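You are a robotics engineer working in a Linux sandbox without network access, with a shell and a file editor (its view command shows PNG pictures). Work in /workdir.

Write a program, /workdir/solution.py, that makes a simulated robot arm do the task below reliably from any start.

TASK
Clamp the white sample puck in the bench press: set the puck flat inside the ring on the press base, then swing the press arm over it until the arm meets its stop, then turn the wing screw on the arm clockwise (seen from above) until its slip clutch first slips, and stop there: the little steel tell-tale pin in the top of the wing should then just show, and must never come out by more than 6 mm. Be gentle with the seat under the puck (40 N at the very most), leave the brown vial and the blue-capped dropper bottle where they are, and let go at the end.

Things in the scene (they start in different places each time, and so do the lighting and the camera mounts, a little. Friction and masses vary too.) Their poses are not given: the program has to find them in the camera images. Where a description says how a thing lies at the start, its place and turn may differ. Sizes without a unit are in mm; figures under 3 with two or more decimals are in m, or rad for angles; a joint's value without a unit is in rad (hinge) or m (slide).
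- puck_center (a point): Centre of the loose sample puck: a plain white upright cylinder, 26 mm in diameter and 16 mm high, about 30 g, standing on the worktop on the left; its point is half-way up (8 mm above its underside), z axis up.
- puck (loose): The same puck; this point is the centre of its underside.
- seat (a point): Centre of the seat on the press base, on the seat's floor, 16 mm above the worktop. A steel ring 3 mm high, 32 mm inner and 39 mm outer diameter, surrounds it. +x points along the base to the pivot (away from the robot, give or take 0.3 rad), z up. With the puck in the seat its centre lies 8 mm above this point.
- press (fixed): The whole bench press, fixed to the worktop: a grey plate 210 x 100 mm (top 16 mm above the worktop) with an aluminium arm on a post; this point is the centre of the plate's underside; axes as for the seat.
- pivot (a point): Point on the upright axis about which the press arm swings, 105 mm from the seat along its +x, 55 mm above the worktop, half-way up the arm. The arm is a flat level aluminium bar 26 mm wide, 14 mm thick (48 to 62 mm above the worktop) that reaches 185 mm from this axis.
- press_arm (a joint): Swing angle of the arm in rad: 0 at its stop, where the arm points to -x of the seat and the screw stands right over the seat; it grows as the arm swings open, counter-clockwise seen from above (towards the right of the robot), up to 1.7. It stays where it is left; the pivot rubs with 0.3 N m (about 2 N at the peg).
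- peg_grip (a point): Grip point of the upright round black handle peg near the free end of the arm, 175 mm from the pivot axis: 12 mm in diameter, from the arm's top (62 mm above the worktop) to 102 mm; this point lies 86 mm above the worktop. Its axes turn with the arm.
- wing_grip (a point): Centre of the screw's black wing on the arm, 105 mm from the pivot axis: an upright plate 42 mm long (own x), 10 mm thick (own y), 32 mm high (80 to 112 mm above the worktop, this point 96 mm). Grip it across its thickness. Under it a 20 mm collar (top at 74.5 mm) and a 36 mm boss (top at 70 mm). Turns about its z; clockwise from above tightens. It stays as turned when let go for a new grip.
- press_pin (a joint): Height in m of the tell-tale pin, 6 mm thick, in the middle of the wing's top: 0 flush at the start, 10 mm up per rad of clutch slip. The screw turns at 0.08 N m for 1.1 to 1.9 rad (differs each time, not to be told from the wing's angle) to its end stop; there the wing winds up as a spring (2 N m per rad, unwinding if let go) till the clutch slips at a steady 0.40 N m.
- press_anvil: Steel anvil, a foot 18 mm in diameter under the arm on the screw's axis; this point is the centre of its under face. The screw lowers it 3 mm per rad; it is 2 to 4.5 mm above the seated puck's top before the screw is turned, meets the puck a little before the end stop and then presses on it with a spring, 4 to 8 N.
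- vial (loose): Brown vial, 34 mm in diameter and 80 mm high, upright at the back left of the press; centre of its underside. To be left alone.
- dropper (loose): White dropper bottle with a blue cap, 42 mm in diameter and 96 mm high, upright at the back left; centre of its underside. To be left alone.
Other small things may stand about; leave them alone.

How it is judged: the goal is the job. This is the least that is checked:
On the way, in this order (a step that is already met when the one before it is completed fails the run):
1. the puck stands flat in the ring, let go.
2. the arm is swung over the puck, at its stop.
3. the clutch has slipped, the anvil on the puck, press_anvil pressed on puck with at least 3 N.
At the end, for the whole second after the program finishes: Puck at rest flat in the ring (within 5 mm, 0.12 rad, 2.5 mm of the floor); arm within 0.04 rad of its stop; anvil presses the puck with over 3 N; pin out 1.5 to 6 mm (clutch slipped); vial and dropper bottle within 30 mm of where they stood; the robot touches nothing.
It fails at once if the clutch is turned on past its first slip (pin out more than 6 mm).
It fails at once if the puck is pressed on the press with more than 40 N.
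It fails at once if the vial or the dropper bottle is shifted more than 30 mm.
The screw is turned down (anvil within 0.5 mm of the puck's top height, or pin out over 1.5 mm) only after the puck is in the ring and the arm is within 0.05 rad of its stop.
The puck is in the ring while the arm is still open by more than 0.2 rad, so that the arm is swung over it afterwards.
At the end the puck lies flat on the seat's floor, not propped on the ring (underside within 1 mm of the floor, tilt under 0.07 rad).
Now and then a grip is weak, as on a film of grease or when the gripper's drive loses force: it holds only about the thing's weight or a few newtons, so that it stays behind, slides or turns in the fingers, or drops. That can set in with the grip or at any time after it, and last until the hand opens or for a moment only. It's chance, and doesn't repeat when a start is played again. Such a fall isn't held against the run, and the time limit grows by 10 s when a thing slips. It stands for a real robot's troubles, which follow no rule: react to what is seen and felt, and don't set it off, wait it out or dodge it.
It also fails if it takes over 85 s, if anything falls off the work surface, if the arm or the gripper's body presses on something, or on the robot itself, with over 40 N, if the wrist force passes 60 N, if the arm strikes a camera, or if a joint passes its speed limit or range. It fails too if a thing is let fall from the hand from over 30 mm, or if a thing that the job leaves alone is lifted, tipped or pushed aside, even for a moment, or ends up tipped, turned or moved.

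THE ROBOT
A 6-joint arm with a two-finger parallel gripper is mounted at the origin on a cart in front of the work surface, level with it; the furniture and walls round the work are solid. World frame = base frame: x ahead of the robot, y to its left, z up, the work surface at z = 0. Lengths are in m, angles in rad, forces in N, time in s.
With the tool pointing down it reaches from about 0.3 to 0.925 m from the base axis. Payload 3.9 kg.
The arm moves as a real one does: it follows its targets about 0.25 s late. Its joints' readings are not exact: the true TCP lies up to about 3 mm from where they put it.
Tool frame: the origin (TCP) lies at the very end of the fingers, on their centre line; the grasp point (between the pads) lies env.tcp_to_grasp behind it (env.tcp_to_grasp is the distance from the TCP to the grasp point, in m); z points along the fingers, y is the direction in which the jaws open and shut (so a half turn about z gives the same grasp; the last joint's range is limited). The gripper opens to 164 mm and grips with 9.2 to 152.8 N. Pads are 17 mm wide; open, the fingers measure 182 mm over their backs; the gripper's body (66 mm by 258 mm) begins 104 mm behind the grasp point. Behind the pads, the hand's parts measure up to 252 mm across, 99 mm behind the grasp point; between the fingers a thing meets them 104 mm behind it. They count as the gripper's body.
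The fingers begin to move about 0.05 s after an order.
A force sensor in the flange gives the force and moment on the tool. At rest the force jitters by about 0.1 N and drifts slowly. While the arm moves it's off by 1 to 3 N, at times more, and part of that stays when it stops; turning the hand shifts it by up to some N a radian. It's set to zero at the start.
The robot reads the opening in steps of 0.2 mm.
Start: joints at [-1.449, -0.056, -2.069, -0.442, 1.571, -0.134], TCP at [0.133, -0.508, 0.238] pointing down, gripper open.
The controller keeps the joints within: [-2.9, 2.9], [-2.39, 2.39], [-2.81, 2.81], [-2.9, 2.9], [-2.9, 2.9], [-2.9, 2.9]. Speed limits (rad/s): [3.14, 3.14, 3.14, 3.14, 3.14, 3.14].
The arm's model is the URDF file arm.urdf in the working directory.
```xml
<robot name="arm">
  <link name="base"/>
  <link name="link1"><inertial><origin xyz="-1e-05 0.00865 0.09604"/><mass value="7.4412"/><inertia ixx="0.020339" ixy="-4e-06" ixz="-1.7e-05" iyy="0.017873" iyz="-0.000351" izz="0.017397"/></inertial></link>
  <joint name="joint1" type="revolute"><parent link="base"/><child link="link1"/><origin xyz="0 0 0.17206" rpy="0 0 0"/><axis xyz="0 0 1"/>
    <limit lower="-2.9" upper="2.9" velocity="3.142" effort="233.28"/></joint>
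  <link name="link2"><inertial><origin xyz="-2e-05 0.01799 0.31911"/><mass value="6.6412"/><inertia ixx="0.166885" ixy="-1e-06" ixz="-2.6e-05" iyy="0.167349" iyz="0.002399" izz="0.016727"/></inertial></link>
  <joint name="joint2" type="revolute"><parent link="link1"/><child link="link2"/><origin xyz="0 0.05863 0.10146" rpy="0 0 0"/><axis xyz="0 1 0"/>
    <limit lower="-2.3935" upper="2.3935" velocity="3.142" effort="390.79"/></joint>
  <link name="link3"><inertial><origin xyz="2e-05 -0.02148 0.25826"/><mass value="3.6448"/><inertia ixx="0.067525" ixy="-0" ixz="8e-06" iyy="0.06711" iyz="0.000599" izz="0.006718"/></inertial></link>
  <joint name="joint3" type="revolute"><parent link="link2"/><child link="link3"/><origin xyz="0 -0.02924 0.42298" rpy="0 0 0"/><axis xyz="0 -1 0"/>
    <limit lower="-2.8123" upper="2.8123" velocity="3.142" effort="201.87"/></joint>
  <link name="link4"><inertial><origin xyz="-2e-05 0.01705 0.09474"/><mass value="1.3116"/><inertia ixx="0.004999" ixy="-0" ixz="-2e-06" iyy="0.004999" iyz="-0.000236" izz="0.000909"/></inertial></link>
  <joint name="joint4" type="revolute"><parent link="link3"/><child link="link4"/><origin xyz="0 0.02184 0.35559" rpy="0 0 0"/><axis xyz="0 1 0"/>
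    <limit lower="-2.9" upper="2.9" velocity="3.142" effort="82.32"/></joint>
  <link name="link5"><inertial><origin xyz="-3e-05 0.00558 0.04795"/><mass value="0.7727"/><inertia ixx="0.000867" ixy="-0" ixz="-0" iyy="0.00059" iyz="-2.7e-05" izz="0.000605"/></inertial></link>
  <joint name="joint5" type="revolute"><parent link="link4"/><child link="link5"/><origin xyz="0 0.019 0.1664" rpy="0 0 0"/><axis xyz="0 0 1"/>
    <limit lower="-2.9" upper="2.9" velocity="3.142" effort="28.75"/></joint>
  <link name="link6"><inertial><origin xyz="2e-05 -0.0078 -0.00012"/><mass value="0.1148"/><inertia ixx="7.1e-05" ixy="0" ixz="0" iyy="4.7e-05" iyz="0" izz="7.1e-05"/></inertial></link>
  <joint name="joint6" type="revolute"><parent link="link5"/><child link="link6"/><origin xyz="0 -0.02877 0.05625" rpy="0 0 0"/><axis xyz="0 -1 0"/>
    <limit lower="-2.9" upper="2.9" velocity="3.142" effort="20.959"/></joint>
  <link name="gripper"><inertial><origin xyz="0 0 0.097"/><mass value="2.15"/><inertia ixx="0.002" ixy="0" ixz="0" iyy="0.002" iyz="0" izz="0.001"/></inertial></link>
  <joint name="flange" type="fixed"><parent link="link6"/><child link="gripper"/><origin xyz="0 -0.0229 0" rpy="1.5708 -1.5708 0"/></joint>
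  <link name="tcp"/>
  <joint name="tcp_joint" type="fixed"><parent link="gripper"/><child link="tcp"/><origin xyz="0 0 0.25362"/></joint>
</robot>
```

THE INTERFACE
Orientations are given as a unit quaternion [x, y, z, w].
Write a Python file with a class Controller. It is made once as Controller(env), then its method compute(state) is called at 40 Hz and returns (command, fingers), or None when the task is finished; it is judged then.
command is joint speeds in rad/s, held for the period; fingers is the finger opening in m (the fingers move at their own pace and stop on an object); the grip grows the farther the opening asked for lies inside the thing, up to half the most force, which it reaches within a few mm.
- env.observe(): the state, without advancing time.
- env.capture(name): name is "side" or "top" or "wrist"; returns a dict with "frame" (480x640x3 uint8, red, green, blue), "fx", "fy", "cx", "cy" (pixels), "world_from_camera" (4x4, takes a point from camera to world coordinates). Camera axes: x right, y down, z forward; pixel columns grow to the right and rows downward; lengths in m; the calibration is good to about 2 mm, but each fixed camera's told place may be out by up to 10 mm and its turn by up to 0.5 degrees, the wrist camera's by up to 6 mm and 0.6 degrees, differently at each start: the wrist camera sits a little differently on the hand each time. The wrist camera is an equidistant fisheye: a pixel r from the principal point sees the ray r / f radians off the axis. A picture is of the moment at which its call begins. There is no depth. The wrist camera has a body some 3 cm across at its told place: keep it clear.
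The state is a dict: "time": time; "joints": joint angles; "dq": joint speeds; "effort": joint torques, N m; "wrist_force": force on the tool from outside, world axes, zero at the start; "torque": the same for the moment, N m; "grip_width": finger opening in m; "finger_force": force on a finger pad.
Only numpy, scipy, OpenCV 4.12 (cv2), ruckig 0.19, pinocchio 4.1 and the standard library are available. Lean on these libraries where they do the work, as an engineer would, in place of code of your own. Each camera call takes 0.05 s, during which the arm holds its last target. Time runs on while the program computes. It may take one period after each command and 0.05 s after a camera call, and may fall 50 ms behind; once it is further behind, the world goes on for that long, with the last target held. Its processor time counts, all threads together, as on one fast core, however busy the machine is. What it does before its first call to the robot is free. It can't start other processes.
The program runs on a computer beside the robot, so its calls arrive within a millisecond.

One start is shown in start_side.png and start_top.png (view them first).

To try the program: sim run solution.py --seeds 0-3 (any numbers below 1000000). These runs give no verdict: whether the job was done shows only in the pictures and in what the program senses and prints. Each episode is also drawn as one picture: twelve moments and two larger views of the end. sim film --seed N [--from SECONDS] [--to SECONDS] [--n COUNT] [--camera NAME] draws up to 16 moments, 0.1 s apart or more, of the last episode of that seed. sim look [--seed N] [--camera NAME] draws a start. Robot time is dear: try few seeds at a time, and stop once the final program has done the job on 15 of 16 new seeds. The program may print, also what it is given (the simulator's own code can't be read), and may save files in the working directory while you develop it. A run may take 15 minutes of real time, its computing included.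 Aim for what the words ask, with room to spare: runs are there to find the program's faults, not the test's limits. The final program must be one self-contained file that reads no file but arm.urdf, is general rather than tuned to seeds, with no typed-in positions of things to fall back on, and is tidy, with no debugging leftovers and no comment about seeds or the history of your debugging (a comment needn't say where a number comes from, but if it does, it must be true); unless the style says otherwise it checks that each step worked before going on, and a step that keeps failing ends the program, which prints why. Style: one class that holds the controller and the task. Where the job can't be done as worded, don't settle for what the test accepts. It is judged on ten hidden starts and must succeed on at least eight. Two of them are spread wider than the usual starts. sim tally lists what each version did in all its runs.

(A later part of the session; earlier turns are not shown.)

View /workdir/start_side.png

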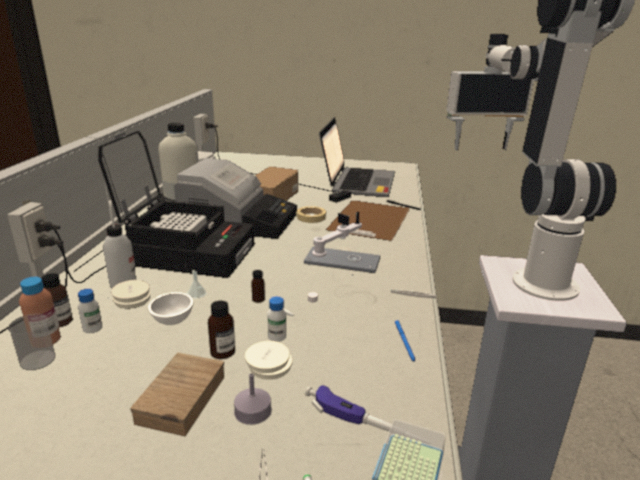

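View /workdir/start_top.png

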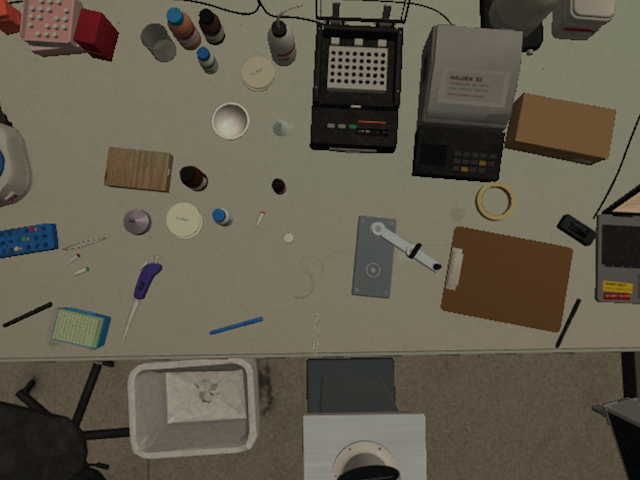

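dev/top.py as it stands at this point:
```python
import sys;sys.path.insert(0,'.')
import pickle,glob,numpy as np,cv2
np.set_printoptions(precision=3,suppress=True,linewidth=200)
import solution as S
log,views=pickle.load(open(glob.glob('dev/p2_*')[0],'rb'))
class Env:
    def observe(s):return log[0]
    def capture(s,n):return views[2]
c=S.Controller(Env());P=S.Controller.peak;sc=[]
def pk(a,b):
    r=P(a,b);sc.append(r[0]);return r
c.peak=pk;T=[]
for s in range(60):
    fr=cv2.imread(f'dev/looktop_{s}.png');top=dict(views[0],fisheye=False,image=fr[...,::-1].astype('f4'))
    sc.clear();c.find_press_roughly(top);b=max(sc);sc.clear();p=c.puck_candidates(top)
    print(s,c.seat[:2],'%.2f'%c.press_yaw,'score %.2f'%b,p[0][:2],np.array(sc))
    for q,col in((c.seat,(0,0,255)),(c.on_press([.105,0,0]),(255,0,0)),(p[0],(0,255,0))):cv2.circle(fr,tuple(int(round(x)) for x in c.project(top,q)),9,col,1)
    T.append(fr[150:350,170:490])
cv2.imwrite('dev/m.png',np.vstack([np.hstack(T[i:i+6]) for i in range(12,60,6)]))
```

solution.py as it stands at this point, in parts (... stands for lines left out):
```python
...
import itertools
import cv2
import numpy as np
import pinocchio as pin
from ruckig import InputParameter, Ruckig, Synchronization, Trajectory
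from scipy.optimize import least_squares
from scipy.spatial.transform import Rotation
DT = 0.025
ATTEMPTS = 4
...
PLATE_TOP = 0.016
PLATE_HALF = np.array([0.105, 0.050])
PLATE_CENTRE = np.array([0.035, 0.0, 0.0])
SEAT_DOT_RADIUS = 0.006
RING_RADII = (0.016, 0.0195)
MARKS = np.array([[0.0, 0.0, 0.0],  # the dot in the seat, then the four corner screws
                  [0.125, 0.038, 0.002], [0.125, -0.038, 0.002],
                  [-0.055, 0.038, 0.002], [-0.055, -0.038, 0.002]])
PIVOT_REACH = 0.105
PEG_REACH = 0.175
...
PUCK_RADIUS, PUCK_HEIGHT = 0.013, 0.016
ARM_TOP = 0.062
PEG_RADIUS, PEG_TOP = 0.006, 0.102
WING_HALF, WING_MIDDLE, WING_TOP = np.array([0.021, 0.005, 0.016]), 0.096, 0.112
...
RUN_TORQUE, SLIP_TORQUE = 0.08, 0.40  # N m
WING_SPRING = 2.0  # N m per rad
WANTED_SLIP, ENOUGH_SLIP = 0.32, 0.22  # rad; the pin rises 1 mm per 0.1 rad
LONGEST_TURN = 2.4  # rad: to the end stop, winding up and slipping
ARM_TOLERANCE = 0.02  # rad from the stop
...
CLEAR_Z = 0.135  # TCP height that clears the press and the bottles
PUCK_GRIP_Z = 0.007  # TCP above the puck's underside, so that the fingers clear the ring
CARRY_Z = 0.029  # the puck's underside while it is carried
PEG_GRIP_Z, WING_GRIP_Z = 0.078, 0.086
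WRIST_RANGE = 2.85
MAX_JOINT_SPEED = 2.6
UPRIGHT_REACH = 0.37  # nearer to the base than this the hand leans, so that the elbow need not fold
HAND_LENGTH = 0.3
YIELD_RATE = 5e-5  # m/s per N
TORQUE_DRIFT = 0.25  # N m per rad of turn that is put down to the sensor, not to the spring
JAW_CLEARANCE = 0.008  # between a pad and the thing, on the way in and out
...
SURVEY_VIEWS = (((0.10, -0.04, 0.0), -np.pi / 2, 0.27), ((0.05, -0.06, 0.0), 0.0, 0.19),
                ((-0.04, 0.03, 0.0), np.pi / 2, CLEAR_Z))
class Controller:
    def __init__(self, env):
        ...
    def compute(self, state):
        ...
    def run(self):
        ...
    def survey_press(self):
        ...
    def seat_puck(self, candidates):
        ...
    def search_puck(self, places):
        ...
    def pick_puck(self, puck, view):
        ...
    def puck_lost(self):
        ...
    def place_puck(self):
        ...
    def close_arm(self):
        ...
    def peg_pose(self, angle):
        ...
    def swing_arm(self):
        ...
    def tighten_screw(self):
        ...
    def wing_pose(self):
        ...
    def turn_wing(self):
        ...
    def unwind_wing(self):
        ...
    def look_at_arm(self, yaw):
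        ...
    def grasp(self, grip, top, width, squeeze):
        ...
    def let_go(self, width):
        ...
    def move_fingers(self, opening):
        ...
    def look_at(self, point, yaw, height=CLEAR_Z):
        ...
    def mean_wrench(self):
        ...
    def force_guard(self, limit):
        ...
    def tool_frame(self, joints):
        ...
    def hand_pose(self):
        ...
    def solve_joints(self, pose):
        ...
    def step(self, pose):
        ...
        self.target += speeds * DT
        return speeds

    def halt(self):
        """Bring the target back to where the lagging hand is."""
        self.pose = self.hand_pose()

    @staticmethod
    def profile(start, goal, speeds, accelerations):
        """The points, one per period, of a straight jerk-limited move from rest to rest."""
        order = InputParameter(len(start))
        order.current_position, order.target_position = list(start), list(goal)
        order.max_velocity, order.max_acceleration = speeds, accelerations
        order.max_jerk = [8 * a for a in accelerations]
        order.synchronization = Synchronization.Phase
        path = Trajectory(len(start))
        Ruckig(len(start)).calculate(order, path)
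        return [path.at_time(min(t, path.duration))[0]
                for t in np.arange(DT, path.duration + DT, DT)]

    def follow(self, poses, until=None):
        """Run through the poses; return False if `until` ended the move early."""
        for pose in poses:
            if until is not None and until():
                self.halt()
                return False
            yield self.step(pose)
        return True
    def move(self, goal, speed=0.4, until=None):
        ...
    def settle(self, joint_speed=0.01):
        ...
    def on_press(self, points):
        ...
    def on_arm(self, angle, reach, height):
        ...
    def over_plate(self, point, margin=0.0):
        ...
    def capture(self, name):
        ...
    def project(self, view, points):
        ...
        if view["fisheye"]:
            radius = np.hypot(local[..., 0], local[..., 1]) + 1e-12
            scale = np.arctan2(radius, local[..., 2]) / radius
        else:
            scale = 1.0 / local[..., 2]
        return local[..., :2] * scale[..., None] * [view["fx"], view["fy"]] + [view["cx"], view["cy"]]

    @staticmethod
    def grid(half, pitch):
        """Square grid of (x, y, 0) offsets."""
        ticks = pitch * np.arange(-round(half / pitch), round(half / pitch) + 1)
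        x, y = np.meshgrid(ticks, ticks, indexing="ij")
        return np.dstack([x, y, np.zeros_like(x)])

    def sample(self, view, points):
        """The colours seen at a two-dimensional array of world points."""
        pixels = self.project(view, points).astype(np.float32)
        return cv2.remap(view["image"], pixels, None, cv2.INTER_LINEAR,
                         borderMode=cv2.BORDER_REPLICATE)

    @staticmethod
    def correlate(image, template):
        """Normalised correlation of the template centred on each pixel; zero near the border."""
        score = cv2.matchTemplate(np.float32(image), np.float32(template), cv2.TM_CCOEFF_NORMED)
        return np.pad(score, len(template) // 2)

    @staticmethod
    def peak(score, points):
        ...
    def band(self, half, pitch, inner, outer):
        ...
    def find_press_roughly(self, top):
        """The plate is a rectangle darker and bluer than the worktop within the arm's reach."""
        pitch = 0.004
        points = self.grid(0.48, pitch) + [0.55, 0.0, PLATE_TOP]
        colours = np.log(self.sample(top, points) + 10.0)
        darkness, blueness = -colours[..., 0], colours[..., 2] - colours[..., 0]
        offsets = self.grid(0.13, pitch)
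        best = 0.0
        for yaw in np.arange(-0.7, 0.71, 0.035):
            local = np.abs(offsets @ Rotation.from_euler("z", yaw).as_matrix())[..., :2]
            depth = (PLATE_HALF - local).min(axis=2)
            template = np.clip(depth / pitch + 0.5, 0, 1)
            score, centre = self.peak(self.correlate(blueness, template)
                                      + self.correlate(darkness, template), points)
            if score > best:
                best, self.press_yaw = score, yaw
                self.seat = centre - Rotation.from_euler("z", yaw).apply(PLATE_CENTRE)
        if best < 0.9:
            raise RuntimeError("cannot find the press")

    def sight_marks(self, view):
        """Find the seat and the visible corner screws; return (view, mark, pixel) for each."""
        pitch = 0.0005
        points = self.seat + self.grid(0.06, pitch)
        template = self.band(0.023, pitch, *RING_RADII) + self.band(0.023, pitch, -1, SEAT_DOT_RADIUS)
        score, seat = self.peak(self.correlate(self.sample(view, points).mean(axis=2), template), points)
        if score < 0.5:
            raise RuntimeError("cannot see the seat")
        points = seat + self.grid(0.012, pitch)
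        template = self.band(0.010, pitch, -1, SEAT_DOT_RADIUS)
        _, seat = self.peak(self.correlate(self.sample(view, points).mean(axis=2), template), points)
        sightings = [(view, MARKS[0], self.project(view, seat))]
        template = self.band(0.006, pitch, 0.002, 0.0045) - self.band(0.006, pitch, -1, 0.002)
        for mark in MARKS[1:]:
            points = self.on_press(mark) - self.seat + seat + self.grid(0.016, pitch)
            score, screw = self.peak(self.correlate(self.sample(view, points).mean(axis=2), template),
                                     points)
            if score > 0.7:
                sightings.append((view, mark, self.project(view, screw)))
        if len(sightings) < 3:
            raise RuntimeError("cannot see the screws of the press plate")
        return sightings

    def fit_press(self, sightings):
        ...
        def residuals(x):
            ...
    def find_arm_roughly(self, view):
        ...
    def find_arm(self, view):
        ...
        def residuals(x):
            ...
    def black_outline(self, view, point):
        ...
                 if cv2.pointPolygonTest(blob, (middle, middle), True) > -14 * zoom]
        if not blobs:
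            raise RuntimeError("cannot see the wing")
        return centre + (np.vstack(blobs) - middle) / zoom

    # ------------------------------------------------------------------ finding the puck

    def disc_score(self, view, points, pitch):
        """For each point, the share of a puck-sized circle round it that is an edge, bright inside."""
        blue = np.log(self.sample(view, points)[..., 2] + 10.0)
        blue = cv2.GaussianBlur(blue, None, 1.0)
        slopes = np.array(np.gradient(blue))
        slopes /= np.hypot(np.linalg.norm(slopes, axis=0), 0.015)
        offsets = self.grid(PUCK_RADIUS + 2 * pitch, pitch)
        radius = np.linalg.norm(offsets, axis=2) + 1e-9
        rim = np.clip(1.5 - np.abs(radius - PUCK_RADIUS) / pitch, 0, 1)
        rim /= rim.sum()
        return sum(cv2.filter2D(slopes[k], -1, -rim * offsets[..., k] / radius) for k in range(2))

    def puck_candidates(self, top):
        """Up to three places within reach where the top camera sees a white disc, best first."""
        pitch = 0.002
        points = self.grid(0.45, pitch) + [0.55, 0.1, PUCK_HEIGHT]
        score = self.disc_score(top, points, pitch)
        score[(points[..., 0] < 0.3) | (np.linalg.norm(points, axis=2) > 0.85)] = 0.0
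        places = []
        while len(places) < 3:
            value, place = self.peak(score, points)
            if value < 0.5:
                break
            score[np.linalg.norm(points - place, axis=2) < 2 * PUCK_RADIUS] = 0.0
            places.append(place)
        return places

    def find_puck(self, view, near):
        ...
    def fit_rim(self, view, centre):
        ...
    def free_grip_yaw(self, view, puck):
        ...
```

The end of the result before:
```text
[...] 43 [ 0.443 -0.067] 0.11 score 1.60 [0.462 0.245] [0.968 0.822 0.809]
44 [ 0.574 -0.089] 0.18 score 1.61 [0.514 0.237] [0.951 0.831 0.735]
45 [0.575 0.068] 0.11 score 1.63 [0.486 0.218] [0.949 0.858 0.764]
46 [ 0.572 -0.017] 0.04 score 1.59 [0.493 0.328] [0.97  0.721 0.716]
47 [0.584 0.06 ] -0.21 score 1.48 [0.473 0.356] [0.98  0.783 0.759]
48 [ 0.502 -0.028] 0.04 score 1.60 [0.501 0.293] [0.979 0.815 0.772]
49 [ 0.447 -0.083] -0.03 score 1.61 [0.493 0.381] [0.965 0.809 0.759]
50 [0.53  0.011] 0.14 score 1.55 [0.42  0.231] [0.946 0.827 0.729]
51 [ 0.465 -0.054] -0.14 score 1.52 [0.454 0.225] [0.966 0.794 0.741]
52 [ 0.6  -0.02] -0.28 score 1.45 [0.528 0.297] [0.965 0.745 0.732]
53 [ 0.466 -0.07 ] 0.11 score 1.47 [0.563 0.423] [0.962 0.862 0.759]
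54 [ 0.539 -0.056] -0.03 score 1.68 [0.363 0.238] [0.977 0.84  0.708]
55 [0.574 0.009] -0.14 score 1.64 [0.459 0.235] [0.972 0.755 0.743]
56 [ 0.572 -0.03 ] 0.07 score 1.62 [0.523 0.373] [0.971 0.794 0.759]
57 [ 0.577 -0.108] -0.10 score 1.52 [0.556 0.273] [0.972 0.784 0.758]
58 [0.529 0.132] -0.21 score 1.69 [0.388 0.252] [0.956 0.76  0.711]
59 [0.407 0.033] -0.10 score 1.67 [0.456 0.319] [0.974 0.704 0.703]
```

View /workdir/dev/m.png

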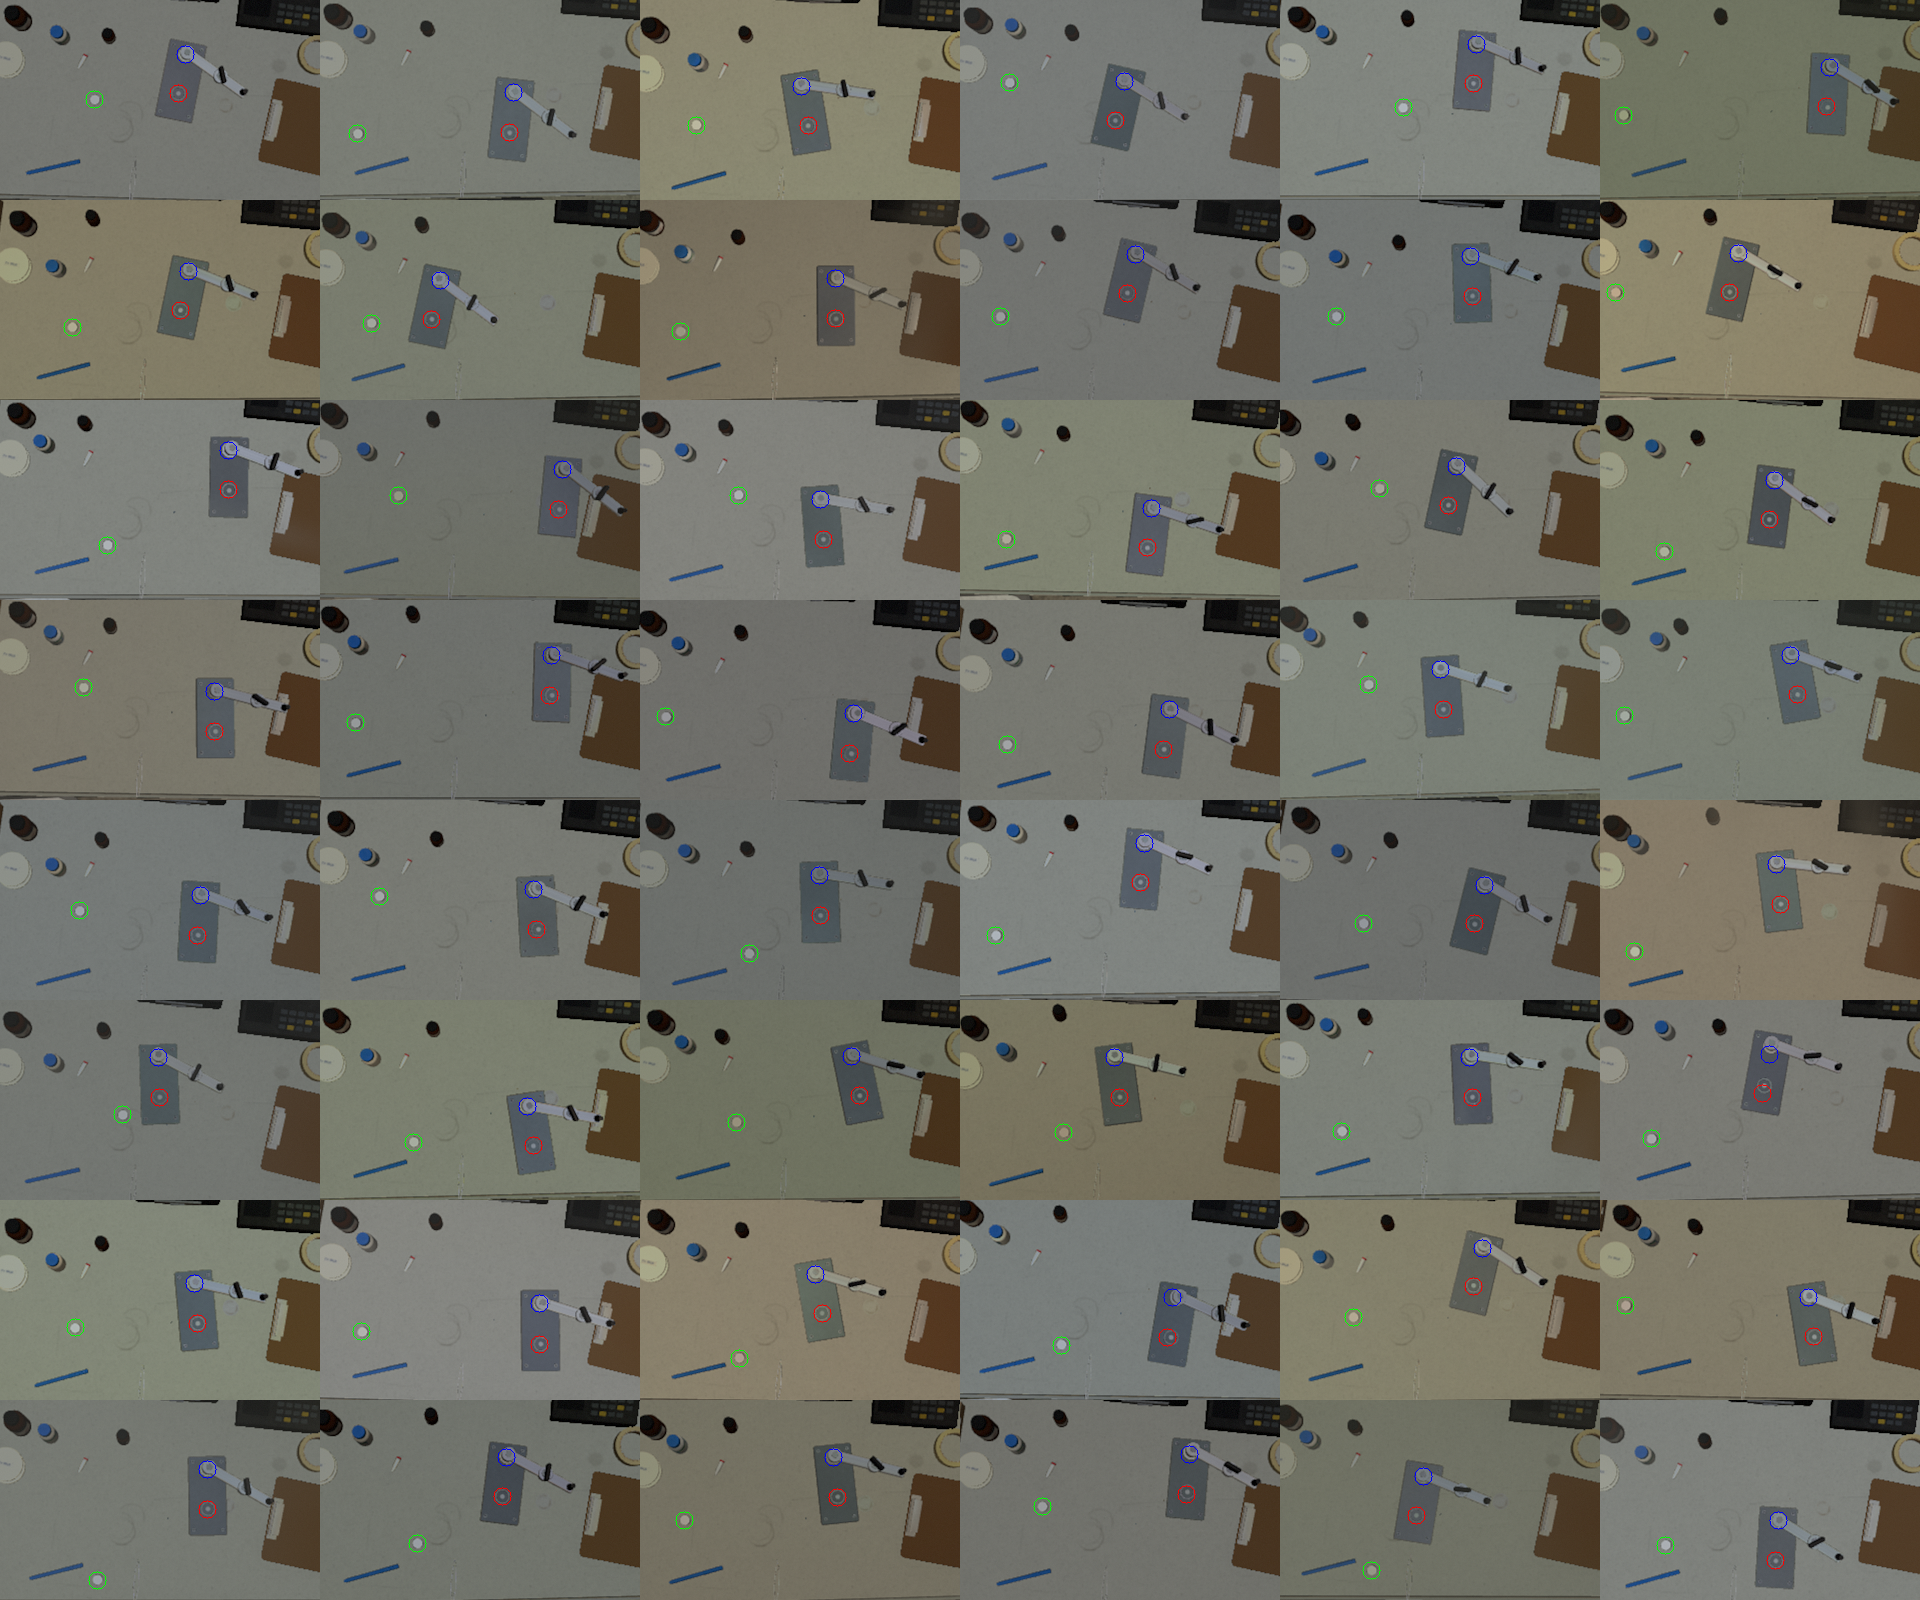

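```bash
cd /workdir; python3 - <<'E'
s=open('solution.py').read()
def R(a,b):
    global s
    assert s.count(a)==1,a
    s=s.replace(a,b)
def B(a,b,new):
    global s
    i=s.index(a);j=s.index(b,i);s=s[:i]+new+s[j:]
R('''    @staticmethod
    def peak(''','''    @staticmethod
    def edge_directions(image, noise):
        """The image's gradient, of length 1 at clear edges and near 0 where it is below `noise`."""
        slopes = np.array(np.gradient(cv2.GaussianBlur(image, None, 1.0)))
        return slopes / np.hypot(np.linalg.norm(slopes, axis=0), noise)

    @staticmethod
    def outline_score(edges, shape):
        """The share of the shape's outline that lies on edges, brighter inside, at each pixel."""
        normals = np.array(np.gradient(shape))
        normals /= np.linalg.norm(normals, axis=0).sum()
        return sum(cv2.filter2D(edge, -1, normal) for edge, normal in zip(edges, normals))

    @staticmethod
    def peak(''')
B("        pitch = 0.004\n","            if score > best:",'''        pitch = 0.003
        points = self.grid(0.42, pitch) + [0.55, 0.0, PLATE_TOP]
        colours = np.log(self.sample(top, points) + 10.0)
        edges = self.edge_directions(colours[..., 2] - 2 * colours[..., 0], 0.03)
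        offsets = self.grid(0.125, pitch)
        best = 0.0
        for yaw in np.arange(-0.7, 0.71, 0.035):
            local = np.abs(offsets @ Rotation.from_euler("z", yaw).as_matrix())[..., :2]
            plate = np.clip((PLATE_HALF - local).min(axis=2) / pitch + 0.5, 0, 1)
            score, centre = self.peak(self.outline_score(edges, plate), points)
''')
R("if best < 0.9:","if best < 0.6:")
B("    def disc_score","    def puck_candidates",'''    def disc_score(self, view, points, pitch):
        """How well a white disc of the puck's size fits at each point of a grid."""
        whiteness = np.log(self.sample(view, points).min(axis=2) + 10.0)
        disc = self.band(PUCK_RADIUS + 3 * pitch, pitch, -1, PUCK_RADIUS)
        return self.outline_score(self.edge_directions(whiteness, 0.015), disc)

''')
R("self.seat + self.grid(0.06, pitch)","self.seat + self.grid(0.075, pitch)")
open('solution.py','w').write(s)
E
sed -i 's/b=max(sc);/b=max(sc);oth=sorted(zip(sc,pts),key=lambda a:-a[0]);b2=max([a for a,q in oth if np.linalg.norm(q-oth[0][1])>.08]+[0]);pts.clear();/; s/sc.append(r\[0\])/sc.append(r[0]);pts.append(r[1])/; s/sc=\[\]/sc=[];pts=[]/; s/sc.clear();c.find/sc.clear();pts.clear();c.find/; s/score %.2f.%b/score %.2f %.2f'"'"'%(b,b2)/' dev/top.py; time python3 dev/top.py
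cat > dev/wr.py <<'E'
import sys;sys.path.insert(0,'.')
import pickle,glob,os,numpy as np,cv2
np.set_printoptions(precision=2,suppress=True,linewidth=200)
import solution as S
for f in sorted(glob.glob('dev/r_*'),key=os.path.getmtime)[-int(sys.argv[1]):]:
    log,views=pickle.load(open(f,'rb'))
    class Env:
        def observe(s):return log[0]
        def capture(s,n):return views[0]
    c=S.Controller(Env());l=views[-1];c.mount,c.seat,c.press_yaw=l['mount'],l['seat'],l['yaw']
    o=[]
    for v in views[4:6]:
        v['image']=v['frame'].astype('f4')
        for z in(.016,.032):
            pts=c.grid(.12,.001)+[*v['world_from_camera'][:2,3],z];sc=c.disc_score(v,pts,.001);a,p=c.peak(sc,pts);sc[np.linalg.norm(pts-p,axis=2)<.02]=0;o.append((a,sc.max()))
    print(f,np.array(o).ravel())
E
python3 dev/wr.py 4
```

```text
0 [0.569 0.02 ] -0.28 score 0.87 0.60 [0.582 0.323] [0.956 0.719 0.692]
1 [0.585 0.148] 0.18 score 0.93 0.65 [0.538 0.266] [0.932 0.717 0.708]
2 [0.522 0.038] -0.21 score 0.93 0.65 [0.541 0.235] [0.925 0.719 0.699]
3 [0.51  0.036] 0.00 score 0.94 0.57 [0.447 0.413] [0.922 0.72  0.686]
4 [0.471 0.036] -0.21 score 0.90 0.54 [0.456 0.462] [0.948 0.741 0.73 ]
5 [ 0.598 -0.057] -0.14 score 0.92 0.55 [0.509 0.351] [0.915 0.724 0.706]
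6 [ 0.562 -0.042] -0.14 score 0.92 0.56 [0.584 0.333] [0.909 0.744 0.697]
7 [0.561 0.097] -0.17 score 0.91 0.62 [0.46  0.243] [0.946 0.707 0.691]
8 [0.429 0.045] 0.11 score 0.94 0.61 [0.445 0.156] [0.969 0.741 0.718]
9 [0.553 0.035] 0.07 score 0.92 0.62 [0.48  0.216] [0.949 0.712 0.696]
10 [ 0.484 -0.085] -0.17 score 0.93 0.63 [0.515 0.342] [0.944 0.818 0.721]
11 [ 0.582 -0.054] -0.28 score 0.92 0.60 [0.455 0.311] [0.928 0.696 0.693]
12 [0.582 0.02 ] -0.24 score 0.90 0.58 [0.574 0.24 ] [0.957 0.748 0.689]
13 [ 0.479 -0.007] -0.14 score 0.91 0.56 [0.488 0.392] [0.944 0.742 0.713]
14 [0.5   0.049] 0.14 score 0.94 0.61 [0.51  0.343] [0.963 0.743 0.707]
15 [0.514 0.081] -0.24 score 0.91 0.57 [0.622 0.358] [0.943 0.702 0.679]
16 [ 0.607 -0.022] -0.10 score 0.91 0.63 [0.55  0.166] [0.96  0.769 0.699]
17 [ 0.543 -0.109] -0.10 score 0.93 0.51 [0.538 0.429] [0.89  0.695 0.679]
18 [0.538 0.015] -0.24 score 0.93 0.59 [0.502 0.301] [0.932 0.734 0.73 ]
19 [0.52  0.196] -0.24 score 0.92 0.61 [0.515 0.356] [0.939 0.758 0.69 ]
20 [ 0.515 -0.024] -0.03 score 0.93 0.64 [0.493 0.384] [0.955 0.715 0.687]
21 [0.584 0.049] -0.28 score 0.91 0.55 [0.533 0.384] [0.942 0.714 0.678]
22 [ 0.575 -0.018] 0.00 score 0.93 0.60 [0.532 0.342] [0.939 0.713 0.709]
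23 [0.59  0.146] -0.24 score 0.92 0.61 [0.599 0.449] [0.877 0.717 0.71 ]
24 [ 0.588 -0.113] -0.07 score 0.91 0.58 [0.452 0.209] [0.927 0.716 0.694]
25 [ 0.535 -0.138] -0.14 score 0.92 0.52 [0.585 0.284] [0.876 0.739 0.716]
26 [0.462 0.01 ] 0.04 score 0.93 0.59 [0.585 0.229] [0.923 0.711 0.658]
27 [0.44 0.  ] -0.14 score 0.92 0.57 [0.473 0.369] [0.911 0.725 0.658]
28 [0.553 0.046] -0.24 score 0.91 0.59 [0.603 0.226] [0.934 0.725 0.692]
29 [0.515 0.045] -0.17 score 0.94 0.45 [0.439 0.323] [0.932 0.722 0.692]
30 [ 0.48  -0.073] -0.03 score 0.94 0.59 [0.606 0.268] [0.962 0.765 0.763]
31 [ 0.573 -0.121] -0.07 score 0.92 0.55 [0.517 0.397] [0.936 0.739 0.708]
32 [ 0.423 -0.061] -0.14 score 0.91 0.55 [0.533 0.423] [0.949 0.694 0.672]
33 [ 0.435 -0.042] -0.17 score 0.92 0.49 [0.459 0.367] [0.951 0.708 0.674]
34 [0.543 0.06 ] 0.04 score 0.93 0.63 [0.614 0.255] [0.94  0.743 0.667]
35 [ 0.579 -0.031] 0.14 score 0.92 0.59 [0.536 0.426] [0.946 0.708 0.674]
36 [ 0.472 -0.028] -0.10 score 0.92 0.32 [0.545 0.28 ] [0.921 0.721 0.664]
37 [ 0.486 -0.082] 0.04 score 0.91 0.61 [0.585 0.334] [0.945 0.704 0.7  ]
38 [0.525 0.015] 0.00 score 0.92 0.57 [0.43  0.205] [0.921 0.723 0.67 ]
39 [0.613 0.012] -0.14 score 0.91 0.56 [0.484 0.397] [0.912 0.717 0.695]
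40 [ 0.502 -0.022] -0.28 score 0.91 0.57 [0.512 0.271] [0.93  0.717 0.679]
41 [0.555 0.014] 0.07 score 0.93 0.53 [0.441 0.4  ] [0.977 0.722 0.701]
42 [0.575 0.068] 0.00 score 0.92 0.58 [0.531 0.167] [0.92  0.715 0.684]
43 [ 0.443 -0.067] 0.11 score 0.93 0.66 [0.462 0.245] [0.939 0.822 0.733]
44 [ 0.574 -0.09 ] 0.18 score 0.93 0.62 [0.514 0.237] [0.913 0.725 0.663]
45 [0.574 0.067] 0.11 score 0.93 0.63 [0.486 0.218] [0.924 0.73  0.717]
46 [ 0.573 -0.017] 0.00 score 0.93 0.64 [0.492 0.328] [0.954 0.711 0.709]
47 [0.606 0.055] -0.21 score 0.91 0.59 [0.473 0.357] [0.964 0.743 0.688]
48 [ 0.502 -0.028] 0.04 score 0.94 0.61 [0.5   0.294] [0.967 0.759 0.715]
49 [ 0.447 -0.086] -0.03 score 0.93 0.57 [0.493 0.381] [0.942 0.743 0.691]
50 [0.531 0.011] 0.14 score 0.92 0.62 [0.42  0.232] [0.912 0.713 0.702]
51 [ 0.466 -0.061] -0.21 score 0.92 0.53 [0.455 0.225] [0.927 0.773 0.729]
52 [ 0.603 -0.022] -0.28 score 0.90 0.62 [0.529 0.297] [0.95  0.73  0.721]
53 [ 0.466 -0.07 ] 0.11 score 0.93 0.61 [0.563 0.423] [0.938 0.73  0.715]
54 [ 0.54  -0.056] -0.03 score 0.92 0.54 [0.363 0.238] [0.949 0.701 0.663]
55 [0.574 0.009] -0.14 score 0.93 0.58 [0.459 0.235] [0.95  0.733 0.723]
56 [ 0.572 -0.031] 0.07 score 0.94 0.62 [0.523 0.373] [0.944 0.748 0.662]
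57 [ 0.583 -0.109] -0.14 score 0.91 0.39 [0.556 0.273] [0.958 0.748 0.687]
58 [0.528 0.131] -0.17 score 0.91 0.57 [0.388 0.252] [0.929 0.75  0.702]
59 [0.407 0.032] -0.10 score 0.92 0.38 [0.456 0.319] [0.941 0.713 0.687]
dev/r_216616629.pkl [0.77 0.38 0.59 0.59 0.97 0.57 0.87 0.58]
dev/r_216619635.pkl [0.89 0.39 0.77 0.38 0.98 0.57 0.89 0.58]
dev/r_216622525.pkl [0.94 0.35 0.85 0.33 0.98 0.6  0.88 0.62]
dev/r_216623365.pkl [0.96 0.33 0.89 0.5  0.98 0.57 0.92 0.59]

real	0m48.217s
user	0m47.492s
sys	0m1.890s
```

```bash
cd /workdir; python3 - <<'E'
import pickle,glob,numpy as np,cv2
T=[]
for f in sorted(glob.glob('dev/r_2166*')):
    log,v=pickle.load(open(f,'rb'));fr=v[5]['frame'];print(v[5].keys() if not T else '',fr[155,305:360:4].T)
    T.append(fr[:330,100:540,::-1])
cv2.imwrite('dev/m.png',np.hstack(T))
E
```

View /workdir/dev/m.png

```text
dict_keys(['frame', 'fx', 'fy', 'cx', 'cy', 'world_from_camera', 'fisheye', 't', 'mount', 'seat', 'yaw', 'pose']) [[251 251 251 251 251 159 188 143 144 144 143 143 143 144]
 [249 249 249 249 249 166 204 159 160 159 157 158 161 158]
 [229 229 230 230 230 147 183 149 151 150 148 150 150 149]]
 [[249 249 249 249 249 249 184 192 125 126 127 127 124 125]
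 [253 253 253 253 253 253 197 211 143 144 145 145 143 143]
 [251 251 251 251 251 251 193 227 156 161 160 159 157 156]]
 [[242 241 241 241 241 240 215 184 151 149 147 146 149 151]
 [240 240 240 240 239 239 213 185 163 162 156 156 160 161]
 [226 226 226 226 226 225 192 172 152 151 147 146 149 152]]
 [[253 253 253 253 253 159 184 146 147 147 146 149 150 148]
 [254 254 254 254 254 173 194 166 165 166 165 166 170 168]
 [247 247 247 247 247 156 178 149 148 147 148 149 153 150]]
```

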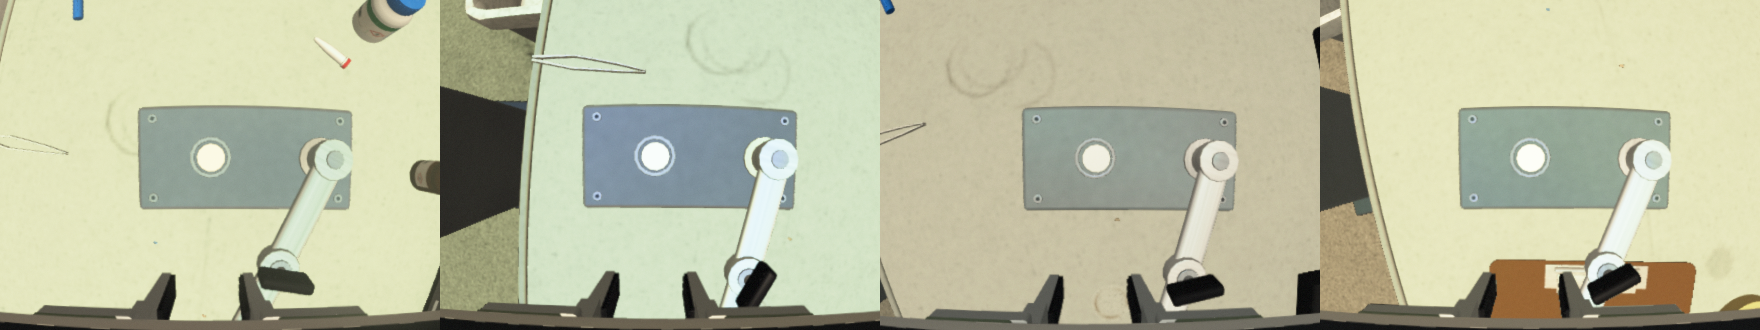

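```bash
cd /workdir; python3 - <<'E'
import pickle,glob,numpy as np,cv2
T=[]
for f in sorted(glob.glob('dev/r_2166*')):
    log,v=pickle.load(open(f,'rb'));fr=v[4]['frame'];print(fr[155,290:350:2,2])
    T.append(cv2.resize(fr[100:210,265:375,::-1],None,fx=4,fy=4,interpolation=cv2.INTER_NEAREST))
cv2.imwrite('dev/m.png',np.hstack(T))
E
for r in 0.0125 0.012; do sed "s/disc = self.band(PUCK_RADIUS + 3 \* pitch, pitch, -1, PUCK_RADIUS)/disc = self.band(PUCK_RADIUS + 3 * pitch, pitch, -1, $r)/" solution.py > dev/tmp_s.py; sed 's/import solution as S/import dev.tmp_s as S/' dev/wr.py > dev/wr2.py; python3 dev/wr2.py 4; done
```

View /workdir/dev/m.png

```text
[190 192 190 192 190 192 188 190 189 189 188 190 190 191 192 191 192 191
 192 191 190 190 193 191 190 191 191 193 194 192]
[209 208 209 211 212 210 209 250 253 253 253 253 253 253 253 253 253 253
 253 246 208 211 212 209 204 203 202 203 207 209]
[162 162 161 160 163 217 222 223 223 223 224 223 221 222 222 181 160 161
 162 163 162 160 159 159 162 161 162 161 162 162]
[169 168 169 171 168 167 169 227 237 236 236 236 236 236 236 227 171 170
 169 169 170 168 165 167 169 166 165 166 166 167]
dev/r_216616629.pkl [0.89 0.39 0.76 0.59 0.98 0.55 0.96 0.58]
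dev/r_216619635.pkl [0.93 0.4  0.87 0.38 0.98 0.56 0.97 0.58]
dev/r_216622525.pkl [0.97 0.36 0.93 0.35 0.98 0.59 0.96 0.61]
dev/r_216623365.pkl [0.97 0.34 0.95 0.44 0.98 0.55 0.98 0.58]
dev/r_216616629.pkl [0.94 0.4  0.87 0.54 0.96 0.54 0.98 0.56]
dev/r_216619635.pkl [0.93 0.41 0.92 0.4  0.96 0.56 0.98 0.56]
dev/r_216622525.pkl [0.97 0.35 0.97 0.36 0.97 0.56 0.98 0.59]
dev/r_216623365.pkl [0.97 0.35 0.97 0.38 0.96 0.53 0.98 0.56]
```

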